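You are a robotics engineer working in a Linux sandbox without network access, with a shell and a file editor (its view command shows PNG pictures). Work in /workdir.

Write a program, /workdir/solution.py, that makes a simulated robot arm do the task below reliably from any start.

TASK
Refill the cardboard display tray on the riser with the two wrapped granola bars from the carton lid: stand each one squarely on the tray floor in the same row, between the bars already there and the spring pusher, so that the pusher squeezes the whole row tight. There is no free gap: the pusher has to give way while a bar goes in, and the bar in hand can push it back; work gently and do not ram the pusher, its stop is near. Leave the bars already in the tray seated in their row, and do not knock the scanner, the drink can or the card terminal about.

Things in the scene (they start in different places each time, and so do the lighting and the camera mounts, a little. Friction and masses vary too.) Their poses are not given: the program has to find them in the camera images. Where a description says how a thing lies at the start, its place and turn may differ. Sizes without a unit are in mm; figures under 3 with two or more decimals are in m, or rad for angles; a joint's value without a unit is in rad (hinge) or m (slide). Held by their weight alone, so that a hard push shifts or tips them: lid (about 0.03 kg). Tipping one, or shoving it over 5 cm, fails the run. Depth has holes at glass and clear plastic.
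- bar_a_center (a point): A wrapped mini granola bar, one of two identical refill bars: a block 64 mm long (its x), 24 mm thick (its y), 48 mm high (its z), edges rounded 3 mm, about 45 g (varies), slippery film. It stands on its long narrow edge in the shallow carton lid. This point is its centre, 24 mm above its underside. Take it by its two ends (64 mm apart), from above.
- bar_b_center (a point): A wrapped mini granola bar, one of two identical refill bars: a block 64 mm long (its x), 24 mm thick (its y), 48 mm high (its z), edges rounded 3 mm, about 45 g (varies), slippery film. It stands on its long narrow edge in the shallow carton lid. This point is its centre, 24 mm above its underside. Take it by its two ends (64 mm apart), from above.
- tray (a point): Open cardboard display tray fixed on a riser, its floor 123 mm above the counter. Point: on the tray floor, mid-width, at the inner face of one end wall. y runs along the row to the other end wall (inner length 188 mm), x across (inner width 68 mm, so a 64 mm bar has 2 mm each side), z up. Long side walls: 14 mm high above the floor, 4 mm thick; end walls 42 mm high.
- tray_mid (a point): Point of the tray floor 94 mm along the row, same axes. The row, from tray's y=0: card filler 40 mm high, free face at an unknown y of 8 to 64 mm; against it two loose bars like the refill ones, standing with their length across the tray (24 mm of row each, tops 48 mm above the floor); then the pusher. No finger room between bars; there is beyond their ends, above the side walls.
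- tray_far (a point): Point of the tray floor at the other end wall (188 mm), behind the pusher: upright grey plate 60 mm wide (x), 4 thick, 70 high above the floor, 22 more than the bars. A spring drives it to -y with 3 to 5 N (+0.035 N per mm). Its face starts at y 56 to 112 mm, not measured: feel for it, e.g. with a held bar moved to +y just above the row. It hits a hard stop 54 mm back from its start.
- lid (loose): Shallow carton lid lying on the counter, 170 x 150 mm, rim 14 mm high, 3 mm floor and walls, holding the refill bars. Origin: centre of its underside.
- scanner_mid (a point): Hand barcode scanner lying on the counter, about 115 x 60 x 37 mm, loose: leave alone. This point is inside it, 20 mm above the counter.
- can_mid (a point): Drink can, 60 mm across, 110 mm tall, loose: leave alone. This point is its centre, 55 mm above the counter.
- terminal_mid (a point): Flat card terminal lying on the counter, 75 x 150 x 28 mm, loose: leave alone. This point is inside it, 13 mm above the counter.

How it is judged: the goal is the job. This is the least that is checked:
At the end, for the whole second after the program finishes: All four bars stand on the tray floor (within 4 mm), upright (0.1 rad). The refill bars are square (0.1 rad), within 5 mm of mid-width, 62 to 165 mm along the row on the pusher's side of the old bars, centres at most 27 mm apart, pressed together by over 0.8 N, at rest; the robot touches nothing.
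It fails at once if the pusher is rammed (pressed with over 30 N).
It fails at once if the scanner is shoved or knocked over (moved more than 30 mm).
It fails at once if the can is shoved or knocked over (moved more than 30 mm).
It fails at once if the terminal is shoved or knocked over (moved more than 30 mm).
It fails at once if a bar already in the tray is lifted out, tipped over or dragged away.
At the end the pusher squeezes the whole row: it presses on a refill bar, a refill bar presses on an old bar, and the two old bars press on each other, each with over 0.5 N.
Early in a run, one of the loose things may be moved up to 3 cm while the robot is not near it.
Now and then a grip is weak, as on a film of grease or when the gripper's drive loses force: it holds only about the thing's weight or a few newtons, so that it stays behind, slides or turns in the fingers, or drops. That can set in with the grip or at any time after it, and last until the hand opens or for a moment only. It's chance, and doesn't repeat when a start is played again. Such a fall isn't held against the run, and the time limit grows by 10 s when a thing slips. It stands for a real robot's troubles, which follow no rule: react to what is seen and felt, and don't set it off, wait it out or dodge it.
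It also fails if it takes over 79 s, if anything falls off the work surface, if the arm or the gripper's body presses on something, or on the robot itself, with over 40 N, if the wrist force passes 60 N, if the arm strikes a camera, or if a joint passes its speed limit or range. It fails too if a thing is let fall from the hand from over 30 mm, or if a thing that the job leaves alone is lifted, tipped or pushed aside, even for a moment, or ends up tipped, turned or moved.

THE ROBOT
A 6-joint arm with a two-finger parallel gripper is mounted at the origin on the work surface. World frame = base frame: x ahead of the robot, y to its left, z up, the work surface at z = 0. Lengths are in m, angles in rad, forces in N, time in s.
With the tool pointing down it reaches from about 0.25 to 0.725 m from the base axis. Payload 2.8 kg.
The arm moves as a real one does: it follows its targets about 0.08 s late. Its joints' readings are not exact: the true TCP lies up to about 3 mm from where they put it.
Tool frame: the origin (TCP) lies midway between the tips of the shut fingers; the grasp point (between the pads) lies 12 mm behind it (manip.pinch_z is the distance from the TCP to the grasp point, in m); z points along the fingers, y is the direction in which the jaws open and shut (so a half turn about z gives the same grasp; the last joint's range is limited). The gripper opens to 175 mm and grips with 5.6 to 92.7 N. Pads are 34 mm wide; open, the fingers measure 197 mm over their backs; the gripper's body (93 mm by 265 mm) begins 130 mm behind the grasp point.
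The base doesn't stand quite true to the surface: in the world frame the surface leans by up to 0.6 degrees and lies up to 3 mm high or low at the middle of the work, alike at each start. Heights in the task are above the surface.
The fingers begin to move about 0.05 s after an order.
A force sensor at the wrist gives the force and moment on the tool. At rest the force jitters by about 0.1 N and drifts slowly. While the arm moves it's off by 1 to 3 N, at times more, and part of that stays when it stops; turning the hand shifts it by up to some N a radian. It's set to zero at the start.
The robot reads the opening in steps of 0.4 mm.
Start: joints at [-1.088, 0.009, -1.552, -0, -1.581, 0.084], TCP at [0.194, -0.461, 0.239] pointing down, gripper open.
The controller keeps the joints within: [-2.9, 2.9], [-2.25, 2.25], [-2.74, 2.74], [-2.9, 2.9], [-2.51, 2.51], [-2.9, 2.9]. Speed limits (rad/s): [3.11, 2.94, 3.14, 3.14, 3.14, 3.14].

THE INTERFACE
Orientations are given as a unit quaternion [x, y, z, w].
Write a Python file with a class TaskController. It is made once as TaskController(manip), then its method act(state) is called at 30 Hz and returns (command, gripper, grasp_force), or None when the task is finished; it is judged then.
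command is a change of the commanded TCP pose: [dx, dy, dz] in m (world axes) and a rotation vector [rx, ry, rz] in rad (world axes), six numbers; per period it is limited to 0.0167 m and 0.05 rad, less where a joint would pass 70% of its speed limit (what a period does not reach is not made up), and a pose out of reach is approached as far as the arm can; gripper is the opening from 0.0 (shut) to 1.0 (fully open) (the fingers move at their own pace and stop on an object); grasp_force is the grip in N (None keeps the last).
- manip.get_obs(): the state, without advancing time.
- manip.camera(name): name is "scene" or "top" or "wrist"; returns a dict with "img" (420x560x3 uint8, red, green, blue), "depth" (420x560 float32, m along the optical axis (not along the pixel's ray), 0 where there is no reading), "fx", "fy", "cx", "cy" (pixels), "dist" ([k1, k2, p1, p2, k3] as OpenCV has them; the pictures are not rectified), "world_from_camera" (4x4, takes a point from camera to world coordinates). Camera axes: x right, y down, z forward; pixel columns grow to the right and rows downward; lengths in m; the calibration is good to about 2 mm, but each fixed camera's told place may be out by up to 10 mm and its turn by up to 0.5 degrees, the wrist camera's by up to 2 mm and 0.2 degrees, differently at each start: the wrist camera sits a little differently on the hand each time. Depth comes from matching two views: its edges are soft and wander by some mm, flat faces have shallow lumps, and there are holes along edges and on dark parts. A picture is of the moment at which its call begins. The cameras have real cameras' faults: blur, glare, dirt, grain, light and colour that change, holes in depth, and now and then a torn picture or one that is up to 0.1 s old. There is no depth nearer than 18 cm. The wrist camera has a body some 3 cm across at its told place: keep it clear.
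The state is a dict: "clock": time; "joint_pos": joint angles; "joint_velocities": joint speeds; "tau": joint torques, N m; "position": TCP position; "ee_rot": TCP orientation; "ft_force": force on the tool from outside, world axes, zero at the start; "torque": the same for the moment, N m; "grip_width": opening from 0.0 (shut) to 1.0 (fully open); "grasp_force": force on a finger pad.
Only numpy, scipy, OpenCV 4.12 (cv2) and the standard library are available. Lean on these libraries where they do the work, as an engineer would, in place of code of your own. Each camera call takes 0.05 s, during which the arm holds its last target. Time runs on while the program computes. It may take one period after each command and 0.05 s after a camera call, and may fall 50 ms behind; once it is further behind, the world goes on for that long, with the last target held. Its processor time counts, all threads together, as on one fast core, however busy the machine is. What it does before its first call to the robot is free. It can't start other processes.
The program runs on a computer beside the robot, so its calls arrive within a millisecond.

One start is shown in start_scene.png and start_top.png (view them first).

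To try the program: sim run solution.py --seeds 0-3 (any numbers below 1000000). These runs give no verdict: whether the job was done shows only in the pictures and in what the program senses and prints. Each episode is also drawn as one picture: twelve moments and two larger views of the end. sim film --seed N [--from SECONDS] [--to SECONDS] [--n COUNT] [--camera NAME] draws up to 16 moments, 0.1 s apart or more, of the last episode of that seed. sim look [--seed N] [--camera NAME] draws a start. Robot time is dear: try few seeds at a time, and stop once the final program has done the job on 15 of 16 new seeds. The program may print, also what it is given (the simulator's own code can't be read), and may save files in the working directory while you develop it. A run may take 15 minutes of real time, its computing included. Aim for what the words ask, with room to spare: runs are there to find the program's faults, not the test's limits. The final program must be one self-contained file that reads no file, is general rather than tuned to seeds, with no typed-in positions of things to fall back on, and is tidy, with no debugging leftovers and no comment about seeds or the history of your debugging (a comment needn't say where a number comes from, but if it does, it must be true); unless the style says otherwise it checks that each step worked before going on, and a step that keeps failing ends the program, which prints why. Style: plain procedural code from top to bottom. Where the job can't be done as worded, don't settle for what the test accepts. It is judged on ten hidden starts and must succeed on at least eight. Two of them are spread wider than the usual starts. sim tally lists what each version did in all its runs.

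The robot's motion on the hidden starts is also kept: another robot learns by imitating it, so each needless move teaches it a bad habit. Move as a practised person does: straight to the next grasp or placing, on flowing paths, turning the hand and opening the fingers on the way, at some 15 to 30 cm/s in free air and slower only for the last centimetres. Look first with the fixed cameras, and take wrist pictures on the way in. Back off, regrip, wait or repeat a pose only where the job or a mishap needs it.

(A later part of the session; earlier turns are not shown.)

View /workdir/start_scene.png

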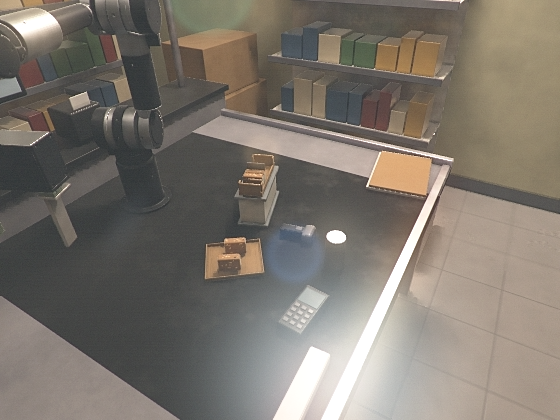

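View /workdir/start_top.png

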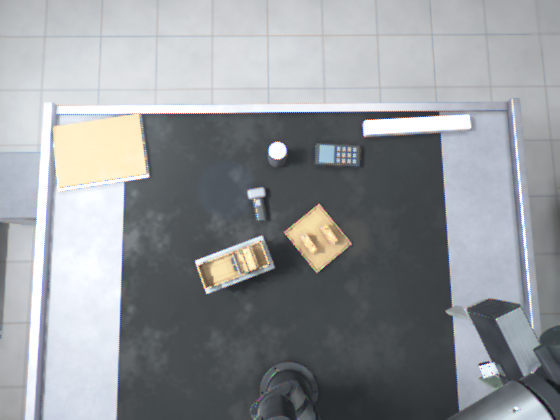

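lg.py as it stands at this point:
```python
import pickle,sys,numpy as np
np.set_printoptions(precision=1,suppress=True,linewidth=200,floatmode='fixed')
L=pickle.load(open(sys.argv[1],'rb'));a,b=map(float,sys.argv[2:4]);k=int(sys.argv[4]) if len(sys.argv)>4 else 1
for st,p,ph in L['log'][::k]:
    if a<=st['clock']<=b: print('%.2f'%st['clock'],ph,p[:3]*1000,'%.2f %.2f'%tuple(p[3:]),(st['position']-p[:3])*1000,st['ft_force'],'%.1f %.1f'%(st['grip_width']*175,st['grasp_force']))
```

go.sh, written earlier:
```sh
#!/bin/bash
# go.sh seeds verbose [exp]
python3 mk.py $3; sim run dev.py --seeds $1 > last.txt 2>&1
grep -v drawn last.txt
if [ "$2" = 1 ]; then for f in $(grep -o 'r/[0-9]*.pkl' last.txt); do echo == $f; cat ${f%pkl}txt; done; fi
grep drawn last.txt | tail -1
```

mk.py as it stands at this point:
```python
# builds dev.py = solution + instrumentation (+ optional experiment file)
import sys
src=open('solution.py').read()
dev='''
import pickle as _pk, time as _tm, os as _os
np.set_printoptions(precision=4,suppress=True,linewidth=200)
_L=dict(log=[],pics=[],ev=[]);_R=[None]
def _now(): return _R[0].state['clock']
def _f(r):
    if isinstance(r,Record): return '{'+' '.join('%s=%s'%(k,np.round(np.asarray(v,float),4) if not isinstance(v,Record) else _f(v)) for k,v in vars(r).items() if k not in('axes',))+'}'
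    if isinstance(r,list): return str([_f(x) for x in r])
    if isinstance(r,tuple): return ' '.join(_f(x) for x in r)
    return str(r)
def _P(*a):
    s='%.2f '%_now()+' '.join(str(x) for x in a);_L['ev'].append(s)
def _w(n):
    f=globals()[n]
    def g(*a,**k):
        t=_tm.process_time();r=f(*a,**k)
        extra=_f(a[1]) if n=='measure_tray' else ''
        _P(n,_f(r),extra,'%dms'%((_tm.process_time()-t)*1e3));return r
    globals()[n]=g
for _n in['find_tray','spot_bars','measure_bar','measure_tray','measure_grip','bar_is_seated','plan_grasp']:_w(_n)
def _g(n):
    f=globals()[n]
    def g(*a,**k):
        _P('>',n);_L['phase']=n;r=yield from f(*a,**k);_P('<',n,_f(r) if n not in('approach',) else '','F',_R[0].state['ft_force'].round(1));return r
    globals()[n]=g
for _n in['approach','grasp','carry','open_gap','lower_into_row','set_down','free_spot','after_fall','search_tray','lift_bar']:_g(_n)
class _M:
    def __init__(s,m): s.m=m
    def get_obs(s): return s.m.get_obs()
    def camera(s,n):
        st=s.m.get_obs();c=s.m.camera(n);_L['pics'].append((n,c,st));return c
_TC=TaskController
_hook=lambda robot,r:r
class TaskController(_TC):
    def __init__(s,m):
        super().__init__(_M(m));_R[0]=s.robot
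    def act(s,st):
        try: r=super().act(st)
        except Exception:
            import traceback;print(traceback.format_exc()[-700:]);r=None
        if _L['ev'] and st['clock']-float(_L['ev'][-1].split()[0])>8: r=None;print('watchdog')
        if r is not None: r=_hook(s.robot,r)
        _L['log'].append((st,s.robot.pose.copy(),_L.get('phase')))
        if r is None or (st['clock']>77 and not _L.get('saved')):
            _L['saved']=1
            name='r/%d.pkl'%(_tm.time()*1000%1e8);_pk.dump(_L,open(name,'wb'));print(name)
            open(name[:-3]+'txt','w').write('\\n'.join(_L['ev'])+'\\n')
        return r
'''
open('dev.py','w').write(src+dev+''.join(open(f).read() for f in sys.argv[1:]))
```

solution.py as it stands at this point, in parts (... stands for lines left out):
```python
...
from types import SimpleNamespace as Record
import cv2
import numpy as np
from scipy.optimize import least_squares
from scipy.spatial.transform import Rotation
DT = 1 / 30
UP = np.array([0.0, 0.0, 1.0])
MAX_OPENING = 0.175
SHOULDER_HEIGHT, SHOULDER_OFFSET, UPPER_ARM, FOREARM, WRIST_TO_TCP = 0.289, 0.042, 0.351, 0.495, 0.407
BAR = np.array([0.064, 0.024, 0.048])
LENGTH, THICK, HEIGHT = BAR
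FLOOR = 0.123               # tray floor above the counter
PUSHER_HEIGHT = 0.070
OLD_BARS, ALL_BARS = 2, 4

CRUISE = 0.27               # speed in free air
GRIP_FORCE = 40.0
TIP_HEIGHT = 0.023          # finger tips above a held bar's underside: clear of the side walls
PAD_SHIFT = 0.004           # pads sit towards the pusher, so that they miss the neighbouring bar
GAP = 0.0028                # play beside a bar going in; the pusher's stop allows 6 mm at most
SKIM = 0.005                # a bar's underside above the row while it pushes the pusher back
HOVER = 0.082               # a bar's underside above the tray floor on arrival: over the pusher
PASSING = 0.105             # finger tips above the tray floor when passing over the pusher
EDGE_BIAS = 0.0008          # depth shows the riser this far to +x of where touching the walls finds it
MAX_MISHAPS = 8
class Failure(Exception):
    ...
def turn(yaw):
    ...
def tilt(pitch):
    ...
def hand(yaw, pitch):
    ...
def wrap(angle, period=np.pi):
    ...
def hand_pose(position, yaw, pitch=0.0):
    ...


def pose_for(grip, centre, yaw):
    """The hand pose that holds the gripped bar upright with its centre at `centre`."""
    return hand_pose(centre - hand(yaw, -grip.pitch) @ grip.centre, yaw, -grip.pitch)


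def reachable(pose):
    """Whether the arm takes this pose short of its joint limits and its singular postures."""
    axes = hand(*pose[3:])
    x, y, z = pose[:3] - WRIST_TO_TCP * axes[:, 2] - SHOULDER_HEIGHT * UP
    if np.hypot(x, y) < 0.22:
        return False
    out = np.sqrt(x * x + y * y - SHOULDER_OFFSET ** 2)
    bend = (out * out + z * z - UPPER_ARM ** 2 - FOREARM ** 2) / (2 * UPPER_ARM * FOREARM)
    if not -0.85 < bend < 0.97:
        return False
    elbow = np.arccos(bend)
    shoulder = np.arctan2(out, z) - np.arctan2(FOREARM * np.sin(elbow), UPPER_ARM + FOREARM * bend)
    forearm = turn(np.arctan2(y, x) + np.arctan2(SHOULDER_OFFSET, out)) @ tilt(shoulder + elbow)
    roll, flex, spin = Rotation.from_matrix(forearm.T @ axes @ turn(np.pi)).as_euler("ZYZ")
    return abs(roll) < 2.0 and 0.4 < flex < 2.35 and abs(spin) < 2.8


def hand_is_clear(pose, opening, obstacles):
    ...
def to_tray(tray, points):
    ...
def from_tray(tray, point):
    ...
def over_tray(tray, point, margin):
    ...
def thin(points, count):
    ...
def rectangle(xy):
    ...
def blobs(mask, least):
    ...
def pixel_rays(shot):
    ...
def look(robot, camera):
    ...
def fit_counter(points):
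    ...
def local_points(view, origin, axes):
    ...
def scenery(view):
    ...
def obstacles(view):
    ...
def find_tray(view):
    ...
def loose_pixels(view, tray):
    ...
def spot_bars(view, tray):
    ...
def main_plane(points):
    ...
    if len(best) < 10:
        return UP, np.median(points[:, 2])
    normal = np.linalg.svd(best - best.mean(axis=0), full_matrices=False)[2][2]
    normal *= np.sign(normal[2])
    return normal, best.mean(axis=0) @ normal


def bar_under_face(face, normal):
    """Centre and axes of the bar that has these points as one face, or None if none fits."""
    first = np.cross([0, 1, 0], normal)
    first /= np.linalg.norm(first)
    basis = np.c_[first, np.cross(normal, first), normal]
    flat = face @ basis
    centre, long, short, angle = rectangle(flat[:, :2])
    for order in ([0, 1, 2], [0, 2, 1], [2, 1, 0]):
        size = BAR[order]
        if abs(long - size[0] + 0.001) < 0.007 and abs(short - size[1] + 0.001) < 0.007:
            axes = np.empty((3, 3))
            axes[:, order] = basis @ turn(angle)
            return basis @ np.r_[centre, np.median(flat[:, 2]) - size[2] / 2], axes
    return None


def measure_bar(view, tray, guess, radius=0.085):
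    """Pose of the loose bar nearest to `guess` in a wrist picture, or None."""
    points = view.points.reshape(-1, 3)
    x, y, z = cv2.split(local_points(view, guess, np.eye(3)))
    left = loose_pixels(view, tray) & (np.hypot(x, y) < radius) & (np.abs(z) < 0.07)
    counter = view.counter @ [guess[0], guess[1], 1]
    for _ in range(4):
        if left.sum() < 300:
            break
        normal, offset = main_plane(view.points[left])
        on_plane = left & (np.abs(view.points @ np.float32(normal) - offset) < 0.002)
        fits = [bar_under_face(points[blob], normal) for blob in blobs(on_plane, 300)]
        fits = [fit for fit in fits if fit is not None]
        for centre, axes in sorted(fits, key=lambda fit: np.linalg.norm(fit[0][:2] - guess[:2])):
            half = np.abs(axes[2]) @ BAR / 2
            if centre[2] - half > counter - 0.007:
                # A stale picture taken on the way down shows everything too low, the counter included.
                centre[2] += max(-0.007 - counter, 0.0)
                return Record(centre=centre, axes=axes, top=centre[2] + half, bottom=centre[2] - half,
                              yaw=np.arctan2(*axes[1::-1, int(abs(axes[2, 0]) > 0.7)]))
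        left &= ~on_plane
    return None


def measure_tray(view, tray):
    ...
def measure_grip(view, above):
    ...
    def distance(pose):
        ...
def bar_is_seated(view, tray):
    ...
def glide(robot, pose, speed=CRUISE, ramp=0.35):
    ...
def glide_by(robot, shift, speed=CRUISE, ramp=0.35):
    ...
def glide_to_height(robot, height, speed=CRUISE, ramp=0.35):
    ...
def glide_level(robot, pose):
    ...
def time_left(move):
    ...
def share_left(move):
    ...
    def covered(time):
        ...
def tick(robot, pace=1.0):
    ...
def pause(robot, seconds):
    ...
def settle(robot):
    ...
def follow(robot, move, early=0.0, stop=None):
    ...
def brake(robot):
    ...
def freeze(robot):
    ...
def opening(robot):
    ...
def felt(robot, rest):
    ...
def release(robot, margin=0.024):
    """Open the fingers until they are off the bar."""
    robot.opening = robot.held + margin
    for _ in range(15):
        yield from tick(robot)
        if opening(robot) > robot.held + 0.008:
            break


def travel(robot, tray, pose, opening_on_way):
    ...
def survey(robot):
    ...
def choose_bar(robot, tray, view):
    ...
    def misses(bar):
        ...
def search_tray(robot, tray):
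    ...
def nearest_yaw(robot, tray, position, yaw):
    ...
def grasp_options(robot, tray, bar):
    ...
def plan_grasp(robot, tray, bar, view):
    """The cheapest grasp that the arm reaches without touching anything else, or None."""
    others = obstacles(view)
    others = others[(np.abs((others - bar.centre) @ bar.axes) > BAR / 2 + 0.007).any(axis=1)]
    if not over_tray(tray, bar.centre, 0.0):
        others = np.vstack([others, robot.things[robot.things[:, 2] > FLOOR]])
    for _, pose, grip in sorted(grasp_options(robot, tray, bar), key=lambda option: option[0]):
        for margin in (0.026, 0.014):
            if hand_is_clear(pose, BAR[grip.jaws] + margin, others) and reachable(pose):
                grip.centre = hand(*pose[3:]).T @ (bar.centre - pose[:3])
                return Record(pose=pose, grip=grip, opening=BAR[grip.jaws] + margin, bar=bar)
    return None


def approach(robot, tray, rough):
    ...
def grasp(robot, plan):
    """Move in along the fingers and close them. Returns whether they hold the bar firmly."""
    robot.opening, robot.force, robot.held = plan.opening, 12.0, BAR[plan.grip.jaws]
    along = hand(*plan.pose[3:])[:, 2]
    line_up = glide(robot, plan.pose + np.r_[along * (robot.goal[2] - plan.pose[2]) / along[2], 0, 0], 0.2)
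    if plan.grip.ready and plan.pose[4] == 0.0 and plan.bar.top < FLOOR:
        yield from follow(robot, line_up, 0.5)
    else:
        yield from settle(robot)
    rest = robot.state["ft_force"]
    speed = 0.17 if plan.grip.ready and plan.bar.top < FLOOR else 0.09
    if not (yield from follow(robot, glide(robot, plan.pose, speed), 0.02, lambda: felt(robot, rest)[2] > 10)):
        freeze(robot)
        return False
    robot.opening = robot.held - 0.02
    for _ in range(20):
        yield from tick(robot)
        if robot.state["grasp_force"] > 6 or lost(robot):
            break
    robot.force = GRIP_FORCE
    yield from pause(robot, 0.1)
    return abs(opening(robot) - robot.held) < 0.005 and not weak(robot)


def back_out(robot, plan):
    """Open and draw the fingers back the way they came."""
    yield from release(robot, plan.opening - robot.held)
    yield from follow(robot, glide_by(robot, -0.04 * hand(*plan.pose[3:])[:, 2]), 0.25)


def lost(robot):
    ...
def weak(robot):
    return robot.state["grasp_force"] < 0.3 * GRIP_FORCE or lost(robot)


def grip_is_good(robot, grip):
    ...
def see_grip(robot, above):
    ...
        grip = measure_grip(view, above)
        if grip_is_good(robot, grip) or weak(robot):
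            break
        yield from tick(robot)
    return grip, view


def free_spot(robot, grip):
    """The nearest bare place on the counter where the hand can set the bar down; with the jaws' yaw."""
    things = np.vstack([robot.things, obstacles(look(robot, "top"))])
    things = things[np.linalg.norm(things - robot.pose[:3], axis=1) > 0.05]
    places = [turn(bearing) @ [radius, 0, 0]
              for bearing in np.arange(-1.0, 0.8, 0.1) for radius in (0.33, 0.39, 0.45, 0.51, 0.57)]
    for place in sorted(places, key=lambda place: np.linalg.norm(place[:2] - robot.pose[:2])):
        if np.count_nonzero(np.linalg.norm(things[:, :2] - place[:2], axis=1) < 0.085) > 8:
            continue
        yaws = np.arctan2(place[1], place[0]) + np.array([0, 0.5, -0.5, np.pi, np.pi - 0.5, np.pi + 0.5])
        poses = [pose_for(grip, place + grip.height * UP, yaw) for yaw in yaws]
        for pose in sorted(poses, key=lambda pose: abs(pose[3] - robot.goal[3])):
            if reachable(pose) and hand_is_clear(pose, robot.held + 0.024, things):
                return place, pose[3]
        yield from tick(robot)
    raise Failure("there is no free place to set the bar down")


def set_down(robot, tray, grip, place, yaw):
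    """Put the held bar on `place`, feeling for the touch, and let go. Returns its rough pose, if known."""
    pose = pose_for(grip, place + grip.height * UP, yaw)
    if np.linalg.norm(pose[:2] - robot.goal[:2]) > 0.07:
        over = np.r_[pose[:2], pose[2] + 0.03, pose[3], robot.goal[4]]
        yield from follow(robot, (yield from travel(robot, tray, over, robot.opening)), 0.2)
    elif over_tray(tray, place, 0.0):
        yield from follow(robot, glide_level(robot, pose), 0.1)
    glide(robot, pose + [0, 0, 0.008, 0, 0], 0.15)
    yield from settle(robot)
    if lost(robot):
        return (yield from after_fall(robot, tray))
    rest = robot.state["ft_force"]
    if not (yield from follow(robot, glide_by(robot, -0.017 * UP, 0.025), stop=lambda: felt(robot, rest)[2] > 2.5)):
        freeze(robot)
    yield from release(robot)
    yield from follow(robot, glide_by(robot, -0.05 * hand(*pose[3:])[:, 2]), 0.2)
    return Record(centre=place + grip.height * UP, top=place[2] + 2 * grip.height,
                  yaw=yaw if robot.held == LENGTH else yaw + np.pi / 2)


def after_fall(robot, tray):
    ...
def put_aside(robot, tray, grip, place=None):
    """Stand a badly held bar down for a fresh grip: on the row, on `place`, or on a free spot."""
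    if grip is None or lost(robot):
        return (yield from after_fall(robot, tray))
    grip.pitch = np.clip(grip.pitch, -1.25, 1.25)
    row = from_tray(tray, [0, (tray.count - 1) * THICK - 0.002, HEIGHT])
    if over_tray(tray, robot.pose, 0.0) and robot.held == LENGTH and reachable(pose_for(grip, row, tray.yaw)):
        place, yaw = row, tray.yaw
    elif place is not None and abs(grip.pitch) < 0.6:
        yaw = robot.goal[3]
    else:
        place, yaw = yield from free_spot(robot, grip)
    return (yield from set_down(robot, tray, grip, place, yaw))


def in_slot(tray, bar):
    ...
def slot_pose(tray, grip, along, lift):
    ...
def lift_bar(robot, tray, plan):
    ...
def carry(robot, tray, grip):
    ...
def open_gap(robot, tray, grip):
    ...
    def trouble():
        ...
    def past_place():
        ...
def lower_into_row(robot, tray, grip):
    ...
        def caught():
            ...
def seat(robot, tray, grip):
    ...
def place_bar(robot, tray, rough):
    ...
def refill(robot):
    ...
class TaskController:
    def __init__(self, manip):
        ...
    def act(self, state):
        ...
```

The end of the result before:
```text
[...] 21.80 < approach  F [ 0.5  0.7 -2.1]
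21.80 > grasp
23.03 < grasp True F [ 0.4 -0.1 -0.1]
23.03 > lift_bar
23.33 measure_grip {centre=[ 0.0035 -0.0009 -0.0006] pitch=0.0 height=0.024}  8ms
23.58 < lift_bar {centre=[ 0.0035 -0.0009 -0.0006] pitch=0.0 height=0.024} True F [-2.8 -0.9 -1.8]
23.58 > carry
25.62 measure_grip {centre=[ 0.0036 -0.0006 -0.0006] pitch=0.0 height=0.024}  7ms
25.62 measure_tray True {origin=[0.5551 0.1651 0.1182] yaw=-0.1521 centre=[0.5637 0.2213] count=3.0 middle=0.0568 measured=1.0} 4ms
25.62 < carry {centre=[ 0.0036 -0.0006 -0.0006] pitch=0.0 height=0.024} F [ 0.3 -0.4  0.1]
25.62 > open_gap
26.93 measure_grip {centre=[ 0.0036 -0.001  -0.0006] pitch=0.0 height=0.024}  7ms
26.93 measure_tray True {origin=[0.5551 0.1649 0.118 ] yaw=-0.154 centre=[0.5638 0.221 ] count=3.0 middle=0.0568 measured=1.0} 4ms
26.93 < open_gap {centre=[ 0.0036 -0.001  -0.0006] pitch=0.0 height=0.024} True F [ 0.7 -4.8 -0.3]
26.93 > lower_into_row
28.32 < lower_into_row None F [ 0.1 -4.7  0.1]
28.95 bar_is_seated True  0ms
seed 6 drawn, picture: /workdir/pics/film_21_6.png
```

```bash
cd /workdir; python3 lg.py r/22073205.pkl 10.7 11.7 1 | awk 'NR%1==0' | cut -c1-110; sim film --seed 6 --from 25 --to 35 --n 12 --camera scene
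```

View /workdir/pics/film_21_6.png

```text
10.72 set_down [389.3 -39.2  27.3] -0.59 -0.13 [-0.6  0.0  0.0] [ 0.8 -0.5 -0.5] 63.9 40.0
10.75 set_down [389.3 -39.2  27.3] -0.59 -0.13 [-0.5 -0.0  0.0] [ 0.9 -0.5 -0.1] 63.9 40.0
10.78 set_down [389.3 -39.2  27.3] -0.59 -0.13 [-0.5 -0.1  0.0] [ 1.0 -0.5  0.1] 63.9 40.0
10.82 set_down [389.3 -39.2  27.3] -0.59 -0.13 [-0.5 -0.1  0.1] [ 0.7 -0.4 -0.1] 63.9 40.0
10.85 set_down [389.3 -39.2  27.3] -0.59 -0.13 [-0.4 -0.2  0.1] [ 0.7 -0.5  0.1] 63.9 40.0
10.88 set_down [389.3 -39.2  27.3] -0.59 -0.13 [-0.4 -0.2  0.1] [ 0.6 -0.7  0.1] 63.9 40.0
10.92 set_down [389.3 -39.2  27.1] -0.59 -0.13 [-0.4 -0.2  0.2] [ 0.6 -0.5  0.2] 63.9 40.0
10.95 set_down [389.3 -39.2  26.9] -0.59 -0.13 [-0.4 -0.3  0.4] [ 0.7 -0.5  0.1] 63.9 40.0
10.98 set_down [389.3 -39.2  26.6] -0.59 -0.13 [-0.3 -0.3  0.7] [ 0.6 -0.4  0.2] 63.9 40.0
11.02 set_down [389.3 -39.2  26.2] -0.59 -0.13 [-0.2 -0.3  1.2] [ 0.5 -0.5  0.2] 63.9 40.0
11.05 set_down [389.3 -39.2  25.6] -0.59 -0.13 [-0.0 -0.3  1.8] [ 0.8 -0.4  0.2] 63.9 40.0
11.08 set_down [389.3 -39.2  24.9] -0.59 -0.13 [ 0.3 -0.4  2.5] [ 0.9 -0.2  0.1] 63.9 40.0
11.12 set_down [389.3 -39.2  24.2] -0.59 -0.13 [ 0.7 -0.4  3.2] [ 1.2 -0.5  0.3] 63.9 40.0
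11.15 set_down [389.3 -39.2  23.3] -0.59 -0.13 [ 1.1 -0.5  3.9] [ 1.1 -0.3  0.1] 63.9 40.0
11.18 set_down [389.3 -39.2  22.5] -0.59 -0.13 [ 1.3 -0.5  4.4] [ 1.0 -0.3 -0.1] 63.9 40.0
11.22 set_down [389.3 -39.2  21.7] -0.59 -0.13 [ 1.4 -0.5  4.6] [ 1.1 -0.7 -0.1] 63.9 40.0
11.25 set_down [389.3 -39.2  20.8] -0.59 -0.13 [ 1.3 -0.5  4.6] [ 0.9 -0.1  0.1] 63.9 40.0
11.28 set_down [389.3 -39.2  20.0] -0.59 -0.13 [ 1.1 -0.5  4.4] [ 0.3  0.1 -0.6] 63.9 40.0
11.32 set_down [389.3 -39.2  19.2] -0.59 -0.13 [ 0.9 -0.4  4.2] [ 0.9  0.0 -0.4] 63.9 40.0
11.35 set_down [389.3 -39.2  18.3] -0.59 -0.13 [ 0.7 -0.4  4.0] [ 1.1 -0.4 -0.5] 63.9 40.0
11.38 set_down [389.3 -39.2  17.5] -0.59 -0.13 [ 0.5 -0.4  3.8] [ 0.8  0.1 -0.6] 63.9 40.0
11.42 set_down [389.8 -39.6  20.5] -0.59 -0.13 [0.0 0.0 0.0] [-1.0  1.7 22.2] 63.9 40.0
11.45 set_down [389.8 -39.6  20.5] -0.59 -0.13 [ 0.1  0.1 -0.1] [-6.2  1.8 52.1] 63.9 40.0
11.48 set_down [389.8 -39.6  20.5] -0.59 -0.13 [ 0.2  0.0 -0.3] [ 6.3 -0.9 -3.2] 65.0 0.0
11.52 set_down [389.8 -39.6  20.5] -0.59 -0.13 [ 0.3 -0.1 -0.2] [ 4.4 -1.2  1.5] 69.3 0.0
11.55 set_down [389.8 -39.6  20.6] -0.59 -0.13 [ 0.2 -0.2 -0.3] [-0.1 -0.7 -0.9] 75.8 0.0
11.58 set_down [389.7 -39.6  21.2] -0.59 -0.13 [ 0.2 -0.1 -1.0] [ 0.5  0.0 -0.4] 82.0 0.0
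11.62 set_down [389.6 -39.8  22.8] -0.59 -0.13 [ 0.4 -0.0 -2.5] [ 1.7 -0.2  1.0] 84.9 0.0
11.65 set_down [389.4 -40.1  25.6] -0.59 -0.13 [ 0.5  0.3 -5.4] [ 1.1 -0.1 -0.2] 86.7 0.0
11.68 set_down [389.1 -40.5  29.7] -0.59 -0.13 [ 0.4  0.7 -9.5] [ 1.8 -0.6 -0.6] 87.4 0.0
picture: /workdir/pics/part_1_6.png
```

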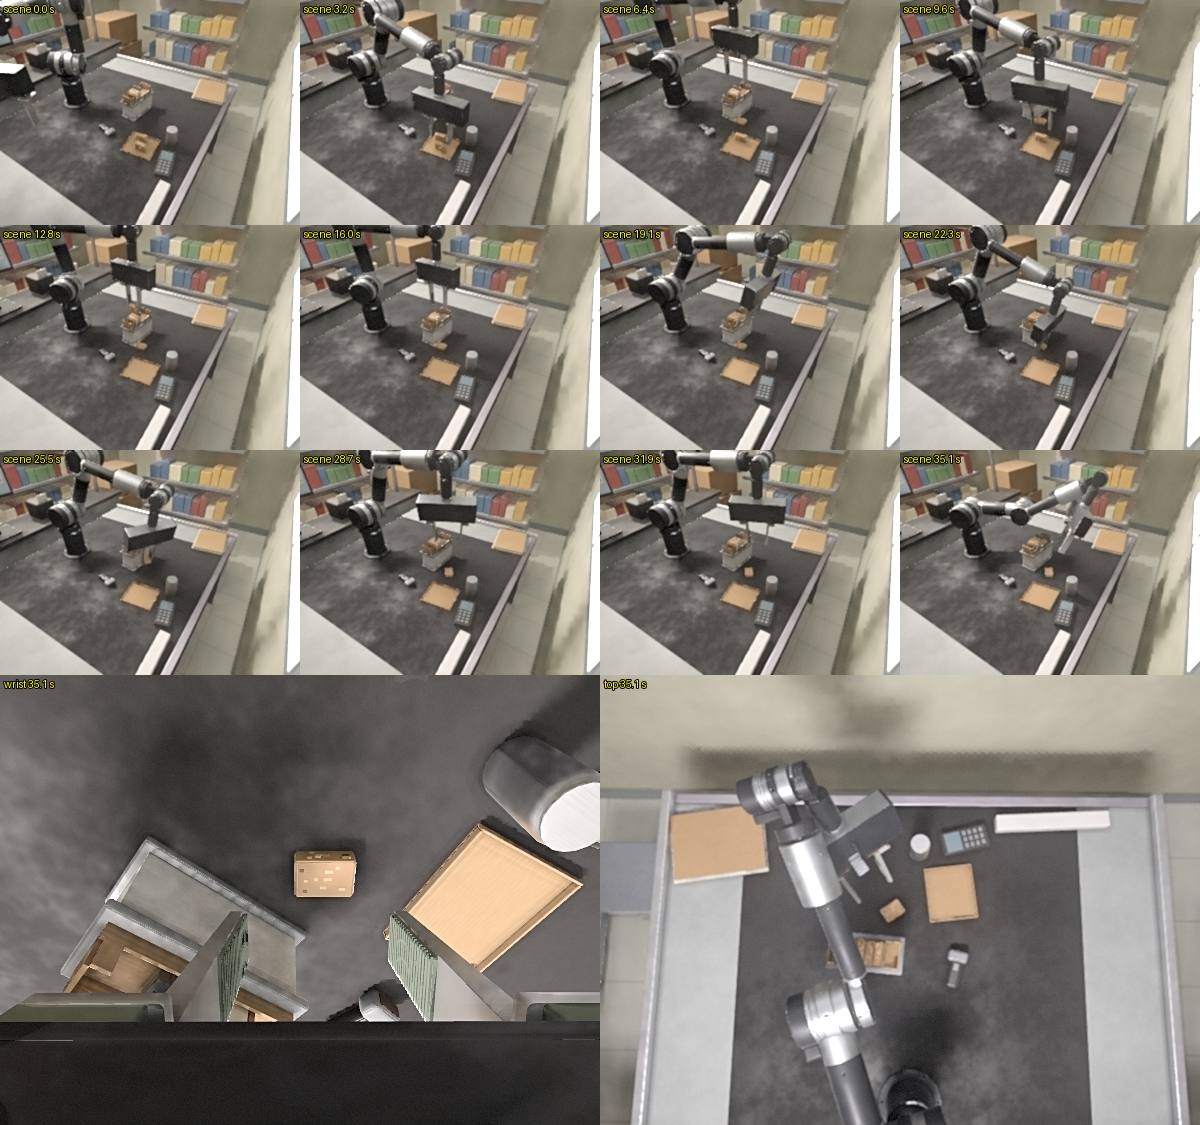

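```bash
cd /workdir; python3 - <<'E'
s=open('solution.py').read()
def rep(a,b):
    global s
    assert s.count(a)==1,(s.count(a),a)
    s=s.replace(a,b)
rep("GRIP_FORCE = 40.0","GRIP_FORCE = 20.0           # firm, yet a bar that bumps into something slides before it presses hard")
rep("< 0.3 * GRIP_FORCE","< 0.5 * GRIP_FORCE")
rep('''def reachable(pose):
    """Whether the arm takes this pose short of its joint limits and its singular postures."""
    axes = hand(*pose[3:])
    x, y, z = pose[:3] - WRIST''','''def reachable(pose):
    """Whether the hand can be upright here, and can lean from there into this pose."""
    return all(arm_is_easy(pose[:3], hand(pose[3], pitch)) for pitch in {0.0, pose[4] / 2, pose[4]})


def arm_is_easy(position, axes):
    """Whether the arm holds the tool so while short of its joint limits and its singular postures."""
    x, y, z = position - WRIST''')
rep('''    first = np.cross([0, 1, 0], normal)
''','''    spread = face - face.mean(axis=0)
    _, sizes, directions = np.linalg.svd(spread, full_matrices=False)
    inner = spread[(np.abs(spread @ directions[:2].T) < 1.3 * sizes[:2] / np.sqrt(len(face))).all(axis=1)]
    normal = np.linalg.svd(inner - inner.mean(axis=0), full_matrices=False)[2][2]
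    normal = UP if abs(normal[2]) > np.cos(0.13) else normal * np.sign(normal[2])
    first = np.cross([0, 1, 0], normal)
''')
rep("def bar_under_face(face, normal):","def bar_under_face(face):")
rep("bar_under_face(points[blob], normal)","bar_under_face(points[blob].astype(float))")
rep('''        for margin in (0.026, 0.014):
            if hand_is_clear(pose, BAR[grip.jaws] + margin, others) and reachable(pose):
                grip.centre = hand(*pose[3:]).T @ (bar.centre - pose[:3])
                return Record(pose=pose, grip=grip, opening=BAR[grip.jaws] + margin, bar=bar)
''','''        standoff = pose - np.r_[0.05 * hand(*pose[3:])[:, 2], 0, 0]
        way_in = [pose, *np.linspace(standoff, np.r_[standoff[:2], robot.goal[2], pose[3:]], 3)]
        for width in BAR[grip.jaws] + np.array([0.026, 0.014]):
            if all(hand_is_clear(step, width, others) for step in way_in) and all(map(reachable, way_in[::3])):
                grip.centre = hand(*pose[3:]).T @ (bar.centre - pose[:3])
                return Record(pose=pose, standoff=standoff, grip=grip, opening=width, bar=bar)
''')
rep(s[s.index("    robot.opening, robot.force, robot.held = plan"):s.index("def back_out")],'''    robot.opening, robot.force, robot.held = plan.opening, GRIP_FORCE, BAR[plan.grip.jaws]
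    line_up = glide_level(robot, plan.standoff)
    if plan.grip.ready and plan.pose[4] == 0.0 and plan.bar.top < FLOOR:
        yield from follow(robot, line_up, 0.4)
        speed = 0.17
    else:
        yield from follow(robot, line_up, 0.2)
        glide(robot, plan.standoff, 0.2)
        yield from settle(robot)
        speed = 0.05
    rest = robot.state["ft_force"]
    if not (yield from follow(robot, glide(robot, plan.pose, speed), 0.02, lambda: felt(robot, rest)[2] > 10)):
        freeze(robot)
        return False
    robot.opening = robot.held - 0.02
    for _ in range(20):
        yield from tick(robot)
        if lost(robot) or not weak(robot):
            break
    yield from pause(robot, 0.07)
    return abs(opening(robot) - robot.held) < 0.005 and not weak(robot)


''')
rep("def free_spot(robot, grip):","def free_spot(robot, tray, grip):")
rep("free_spot(robot, grip)","free_spot(robot, tray, grip)")
rep('''    places = [turn(bearing) @ [radius, 0, 0]
              for bearing in np.arange(-1.0, 0.8, 0.1) for radius in (0.33, 0.39, 0.45, 0.51, 0.57)]
''','''    counter = look(robot, "wrist").counter
    places = [turn(bearing) @ [radius, 0, 0]
              for bearing in np.arange(-1.0, 0.8, 0.1) for radius in (0.33, 0.39, 0.45, 0.51)]
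''')
rep('''        if np.count_nonzero(np.linalg.norm(things[:, :2] - place[:2], axis=1) < 0.085) > 8:
            continue
        yaws = np.arctan2(place[1], place[0]) + np.array([0, 0.5, -0.5, np.pi, np.pi - 0.5, np.pi + 0.5])
''','''        crowded = np.count_nonzero(np.linalg.norm(things[:, :2] - place[:2], axis=1) < 0.085) > 8
        if crowded or over_tray(tray, place, 0.13):
            continue
        place[2] = counter @ [place[0], place[1], 1]
        # The hand leans most easily with its jaws in line with the arm, now or at the next grasp.
        yaws = np.arctan2(place[1], place[0]) + np.array([0, 0.4, -0.4, np.pi, np.pi - 0.4, np.pi + 0.4])
        yaws += np.pi / 2 * (robot.held == HEIGHT)
''')
rep("pose[2] + 0.03, pose[3], robot.goal[4]]","pose[2] + 0.03, pose[3], 0.0]")
rep("pose + [0, 0, 0.008, 0, 0], 0.15)","pose + [0, 0, 0.005, 0, 0], 0.15)")
rep('''    rest = robot.state["ft_force"]
    if not (yield from follow(robot, glide_by(robot, -0.017 * UP, 0.025), stop=lambda: felt(robot, rest)[2] > 2.5)):''','''    rest, robot.force = robot.state["ft_force"], 8.0
    if not (yield from follow(robot, glide_by(robot, -0.009 * UP, 0.012), stop=lambda: felt(robot, rest)[2] > 2.0)):''')
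rep('''    robot.opening = robot.held + margin
''','''    robot.opening, robot.force = robot.held + margin, GRIP_FORCE
''')
open('solution.py','w').write(s)
s=open('mk.py').read()
s=s.replace("_L['ev'].append(s)","_L['ev'].append(s);_T.write(s+'\\\\n');_T.flush()").replace("def _now()","_N='r/%d'%(_tm.time()*1e4%1e9);_T=open(_N+'.txt','w');print(_N+'.pkl')\ndef _now()")
s=s.replace("name='r/%d.pkl'%(_tm.time()*1000%1e8);_pk.dump(_L,open(name,'wb'));print(name)","_pk.dump(_L,open(_N+'.pkl','wb'))")
s='\n'.join(l for l in s.split('\n') if "open(name[:-3]" not in l)
s=s.replace("if k not in('axes',)","if k not in('axes','standoff','bar','middle','measured','height')")
open('mk.py','w').write(s)
E
./go.sh 6-9 0 e1.py | cut -c1-220
```

```text
seed 6: ran (55.02 s)
  peaks (forces smoothed over 0.04 s; joint_speed as a share of its limit): {'wrist_N': 18.67, 'joint_speed': 0.5}
  printed:
    r/221275728.pkl
    FAULT ('carry', 0.7, 0.3, 'slack')
    7.2 s: the grip gave way on the way to the tray
    28.5 s: the bar has to be set down for a better grip
    40.4 s: the bar has to be set down for a better grip
    46.1 s: the grip gave way on lifting
    Both bars are seated in the row.
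seed 7: ran (61.4 s)
  peaks (forces smoothed over 0.04 s; joint_speed as a share of its limit): {'wrist_N': 31.69, 'joint_speed': 0.7}
  printed:
    r/221277440.pkl
    FAULT ('carry', 0.7, 0.3, 'slack')
    6.7 s: the grip gave way on the way to the tray
    26.7 s: the fingers did not get a firm hold
    36.9 s: the bar has to be set down for a better grip
    49.3 s: the bar has to be set down for a better grip
    Both bars are seated in the row.
seed 8: ran (37.45 s, 0.05 s of it while the program computed)
  peaks (forces smoothed over 0.04 s; joint_speed as a share of its limit): {'wrist_N': 5.39, 'joint_speed': 0.44}
  printed:
    r/221275728.pkl
    FAULT ('carry', 0.7, 0.3, 'slack')
    5.9 s: the grip gave way on the way to the tray
    26.3 s: the bar has to be set down for a better grip
    Both bars are seated in the row.
seed 9: ran (53.02 s)
  peaks (forces smoothed over 0.04 s; joint_speed as a share of its limit): {'wrist_N': 10.38, 'joint_speed': 0.41}
  printed:
    r/221278144.pkl
    FAULT ('carry', 0.7, 0.3, 'slack')
    6.1 s: the grip gave way on the way to the tray
    27.6 s: the bar has to be set down for a better grip
    39.0 s: the pusher was not pushed back
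    47.2 s: the bar is not seen seated
    Both bars are seated in the row.
4 run
seed 9 drawn, picture: /workdir/pics/film_25_9.png
```

```bash
cd /workdir; sed -i "s|_N='r/%d'%(_tm.time()\*1e4%1e9)|_N='r/%d'%int.from_bytes(_os.urandom(3))|" mk.py; awk '$1>17' r/221277440.txt | grep -vE "measure_tray|> " | cut -c1-200 | head -42; echo; awk '$1>17' r/221278144.txt | grep -vE "measure_tray|> " | cut -c1-200
```

View /workdir/pics/film_25_7.png

```text
17.93 measure_grip {centre=[ 0.0018 -0.0016 -0.0003] pitch=0.0}  7ms
17.93 < carry {centre=[ 0.0018 -0.0016 -0.0003] pitch=0.0} F [ 0.1 -0.1 -0.2]
19.45 measure_grip {centre=[ 0.002  -0.0014 -0.0002] pitch=0.0}  3ms
19.45 < open_gap {centre=[ 0.002  -0.0014 -0.0002] pitch=0.0} True F [ 0.2 -4.4 -0.4]
20.83 < lower_into_row None F [-1.  -3.7  0.6]
21.47 bar_is_seated True  4ms
21.47 spot_bars ['{centre=[ 0.4652 -0.165   0.0037] top=0.0277 yaw=0.4385 standing=0.0}']  15ms
23.43 measure_bar {centre=[ 0.467  -0.1582  0.0142] top=0.0262 bottom=0.0022 yaw=0.5669}  15ms
23.52 plan_grasp {pose=[ 0.4685 -0.1606  0.0143  0.5669  0.5   ] grip={jaws=0.0 pitch=1.0708 ready=0.0 centre=[-0.0026  0.     -0.0012]} opening=0.09}  7ms
23.52 < approach  F [-0.4  0.1 -3.2]
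26.45 < grasp False F [-3.7  7.3 12.2]
28.18 measure_bar {centre=[ 0.4663 -0.159   0.0141] top=0.0261 bottom=0.0021 yaw=0.5625}  11ms
28.27 plan_grasp {pose=[ 0.4663 -0.159   0.0081 -1.0083  0.    ] grip={jaws=2.0 pitch=0.0 ready=0.0 centre=[ 0.     0.    -0.006]} opening=0.074}  16ms
28.27 < approach  F [-0.1  0.7 -0.1]
32.47 < grasp True F [-0.1 -0.5  0.3]
33.10 < free_spot [ 0.4299 -0.133  -0.0003] 0.8707963267948964 F [-0.2 -0.9  0.5]
36.93 < set_down {centre=[ 0.4299 -0.133   0.0117] top=0.0237 yaw=2.4416} F [0.3 1.4 0. ]
39.23 measure_bar {centre=[ 0.4299 -0.1404  0.0205] top=0.0395 bottom=0.0015 yaw=2.4364}  11ms
39.32 plan_grasp {pose=[ 0.4318 -0.1382  0.0152 -0.7052 -0.5   ] grip={jaws=0.0 pitch=-1.1144 ready=0.0 centre=[ 0.     0.    -0.006]} opening=0.09}  7ms
39.32 < approach  F [-0.2 -0.5  0.1]
43.05 < grasp True F [-0.5 -1.1 -0.2]
43.68 < free_spot [ 0.3726 -0.1153  0.0003] 2.441592653589793 F [-0.1 -0.4 -0.7]
49.28 < set_down {centre=[ 0.3726 -0.1153  0.0243] top=0.0483 yaw=2.4416} F [-1.7  0.7 -1.2]
51.68 measure_bar {centre=[ 0.3682 -0.1146  0.0227] top=0.0467 bottom=-0.0013 yaw=2.3978}  12ms
51.77 plan_grasp {pose=[ 0.3655 -0.1175  0.0217  2.3978  0.    ] grip={jaws=0.0 pitch=0.0 ready=1.0 centre=[ 0.004  0.    -0.001]} opening=0.09}  7ms
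51.77 < approach  F [-1.1  0.   0.2]
52.97 < grasp True F [-1.4  0.6  1.1]
53.27 measure_grip {centre=[ 0.004  -0.0015 -0.0018] pitch=0.0}  7ms
53.52 < lift_bar {centre=[ 0.004  -0.0015 -0.0018] pitch=0.0} True F [-1.2  2.  -0.8]
56.52 measure_grip {centre=[ 0.0043 -0.0015 -0.0016] pitch=0.0}  7ms
56.52 < carry {centre=[ 0.0043 -0.0015 -0.0016] pitch=0.0} F [-0.5 -0.6 -0.6]
57.87 measure_grip {centre=[ 0.0042 -0.0015 -0.0016] pitch=0.0}  8ms
57.87 < open_gap {centre=[ 0.0042 -0.0015 -0.0016] pitch=0.0} True F [-0.2 -5.1 -1.2]
59.22 < lower_into_row None F [-1.9 -4.5 10.9]
59.85 bar_is_seated True  0ms

19.93 < grasp True F [-0.3 -0.5  0.6]
21.73 < free_spot [ 0.4872 -0.1507 -0.0017] 2.4415926535897925 F [-0.3 -0.2 -0.6]
27.63 < set_down {centre=[ 0.4872 -0.1507  0.0223] top=0.0463 yaw=2.4416} F [-1.3  0.6  0.5]
29.97 measure_bar {centre=[ 0.4848 -0.1496  0.0212] top=0.0452 bottom=-0.0028 yaw=2.435}  11ms
30.05 plan_grasp {pose=[ 0.4822 -0.1527  0.0202  2.435   0.    ] grip={jaws=0.0 pitch=0.0 ready=1.0 centre=[ 0.004 -0.    -0.001]} opening=0.09}  7ms
30.05 < approach  F [-0.7  1.  -0. ]
31.25 < grasp True F [-0.9  1.3 -0.1]
31.55 measure_grip {centre=[ 0.0029 -0.0005 -0.0007] pitch=0.0}  7ms
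31.80 < lift_bar {centre=[ 0.0029 -0.0005 -0.0007] pitch=0.0} True F [-1.9  0.7 -1.1]
34.47 measure_grip {centre=[ 0.0031 -0.0004 -0.0006] pitch=0.0}  4ms
34.47 < carry {centre=[ 0.0031 -0.0004 -0.0006] pitch=0.0} F [-0.4 -0.4 -0.9]
35.78 measure_grip {centre=[ 0.0066 -0.0004 -0.0005] pitch=0.0852}  4ms
35.87 measure_grip {centre=[ 0.0067 -0.0004 -0.0004] pitch=0.095}  7ms
36.88 measure_grip {centre=[ 0.0068 -0.0002 -0.0004] pitch=0.0795}  3ms
36.97 measure_grip {centre=[ 0.0066 -0.0003 -0.0005] pitch=0.0834}  3ms
37.05 < open_gap {centre=[ 0.0066 -0.0003 -0.0005] pitch=0.0834} False F [ 0.1 -0.  -0.8]
39.02 < set_down {centre=[0.6289 0.1609 0.1906] top=0.2146 yaw=0.1941} F [-0.4 -0.6  0.8]
39.85 measure_bar {centre=[0.6293 0.1602 0.1905] top=0.2145 bottom=0.1665 yaw=0.2122}  12ms
39.93 plan_grasp {pose=[0.6285 0.1641 0.1895 0.2122 0.    ] grip={jaws=0.0 pitch=0.0 ready=1.0 centre=[ 0.004  0.    -0.001]} opening=0.09}  6ms
39.93 < approach  F [-0.7  0.1 -0.2]
42.30 < grasp True F [-0.2 -0.5  0.1]
42.57 measure_grip {centre=[ 0.0027 -0.0004 -0.0005] pitch=0.0}  7ms
42.57 < lift_bar {centre=[ 0.0027 -0.0004 -0.0005] pitch=0.0} True F [-0.9  1.3 -2.6]
42.88 measure_grip {centre=[ 0.0029 -0.0002 -0.0004] pitch=0.0}  3ms
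42.88 < carry {centre=[ 0.0029 -0.0002 -0.0004] pitch=0.0} F [-0.2  0.4 -1.4]
44.20 measure_grip {centre=[ 0.0046 -0.0001 -0.0002] pitch=0.0546}  7ms
44.20 < open_gap {centre=[ 0.0046 -0.0001 -0.0002] pitch=0.0546} True F [ 0.6 -5.5 -1.6]
45.72 < lower_into_row None F [ 0.9 -5.4  0.2]
46.32 bar_is_seated False  0ms
47.20 bar_is_seated False  0ms
47.20 measure_bar {centre=[0.6212 0.1997 0.1446] top=0.1686 bottom=0.1206 yaw=0.1954}  11ms
47.20 < search_tray {centre=[0.6212 0.1997 0.1446] top=0.1686 bottom=0.1206 yaw=0.1954} F [ 0.2 -0.3 -0.1]
47.78 measure_bar {centre=[0.6211 0.1996 0.1447] top=0.1687 bottom=0.1207 yaw=0.1944}  11ms
47.87 plan_grasp {pose=[0.6204 0.2035 0.1437 0.1944 0.    ] grip={jaws=0.0 pitch=0.0 ready=1.0 centre=[ 0.004 -0.    -0.001]} opening=0.09}  9ms
47.87 < approach  F [-0.3 -0.6 -0.1]
50.23 < grasp True F [-1.4 -0.5 -0.1]
50.83 < lower_into_row None F [ 0.9 -4.6  0. ]
51.47 bar_is_seated True  3ms
```

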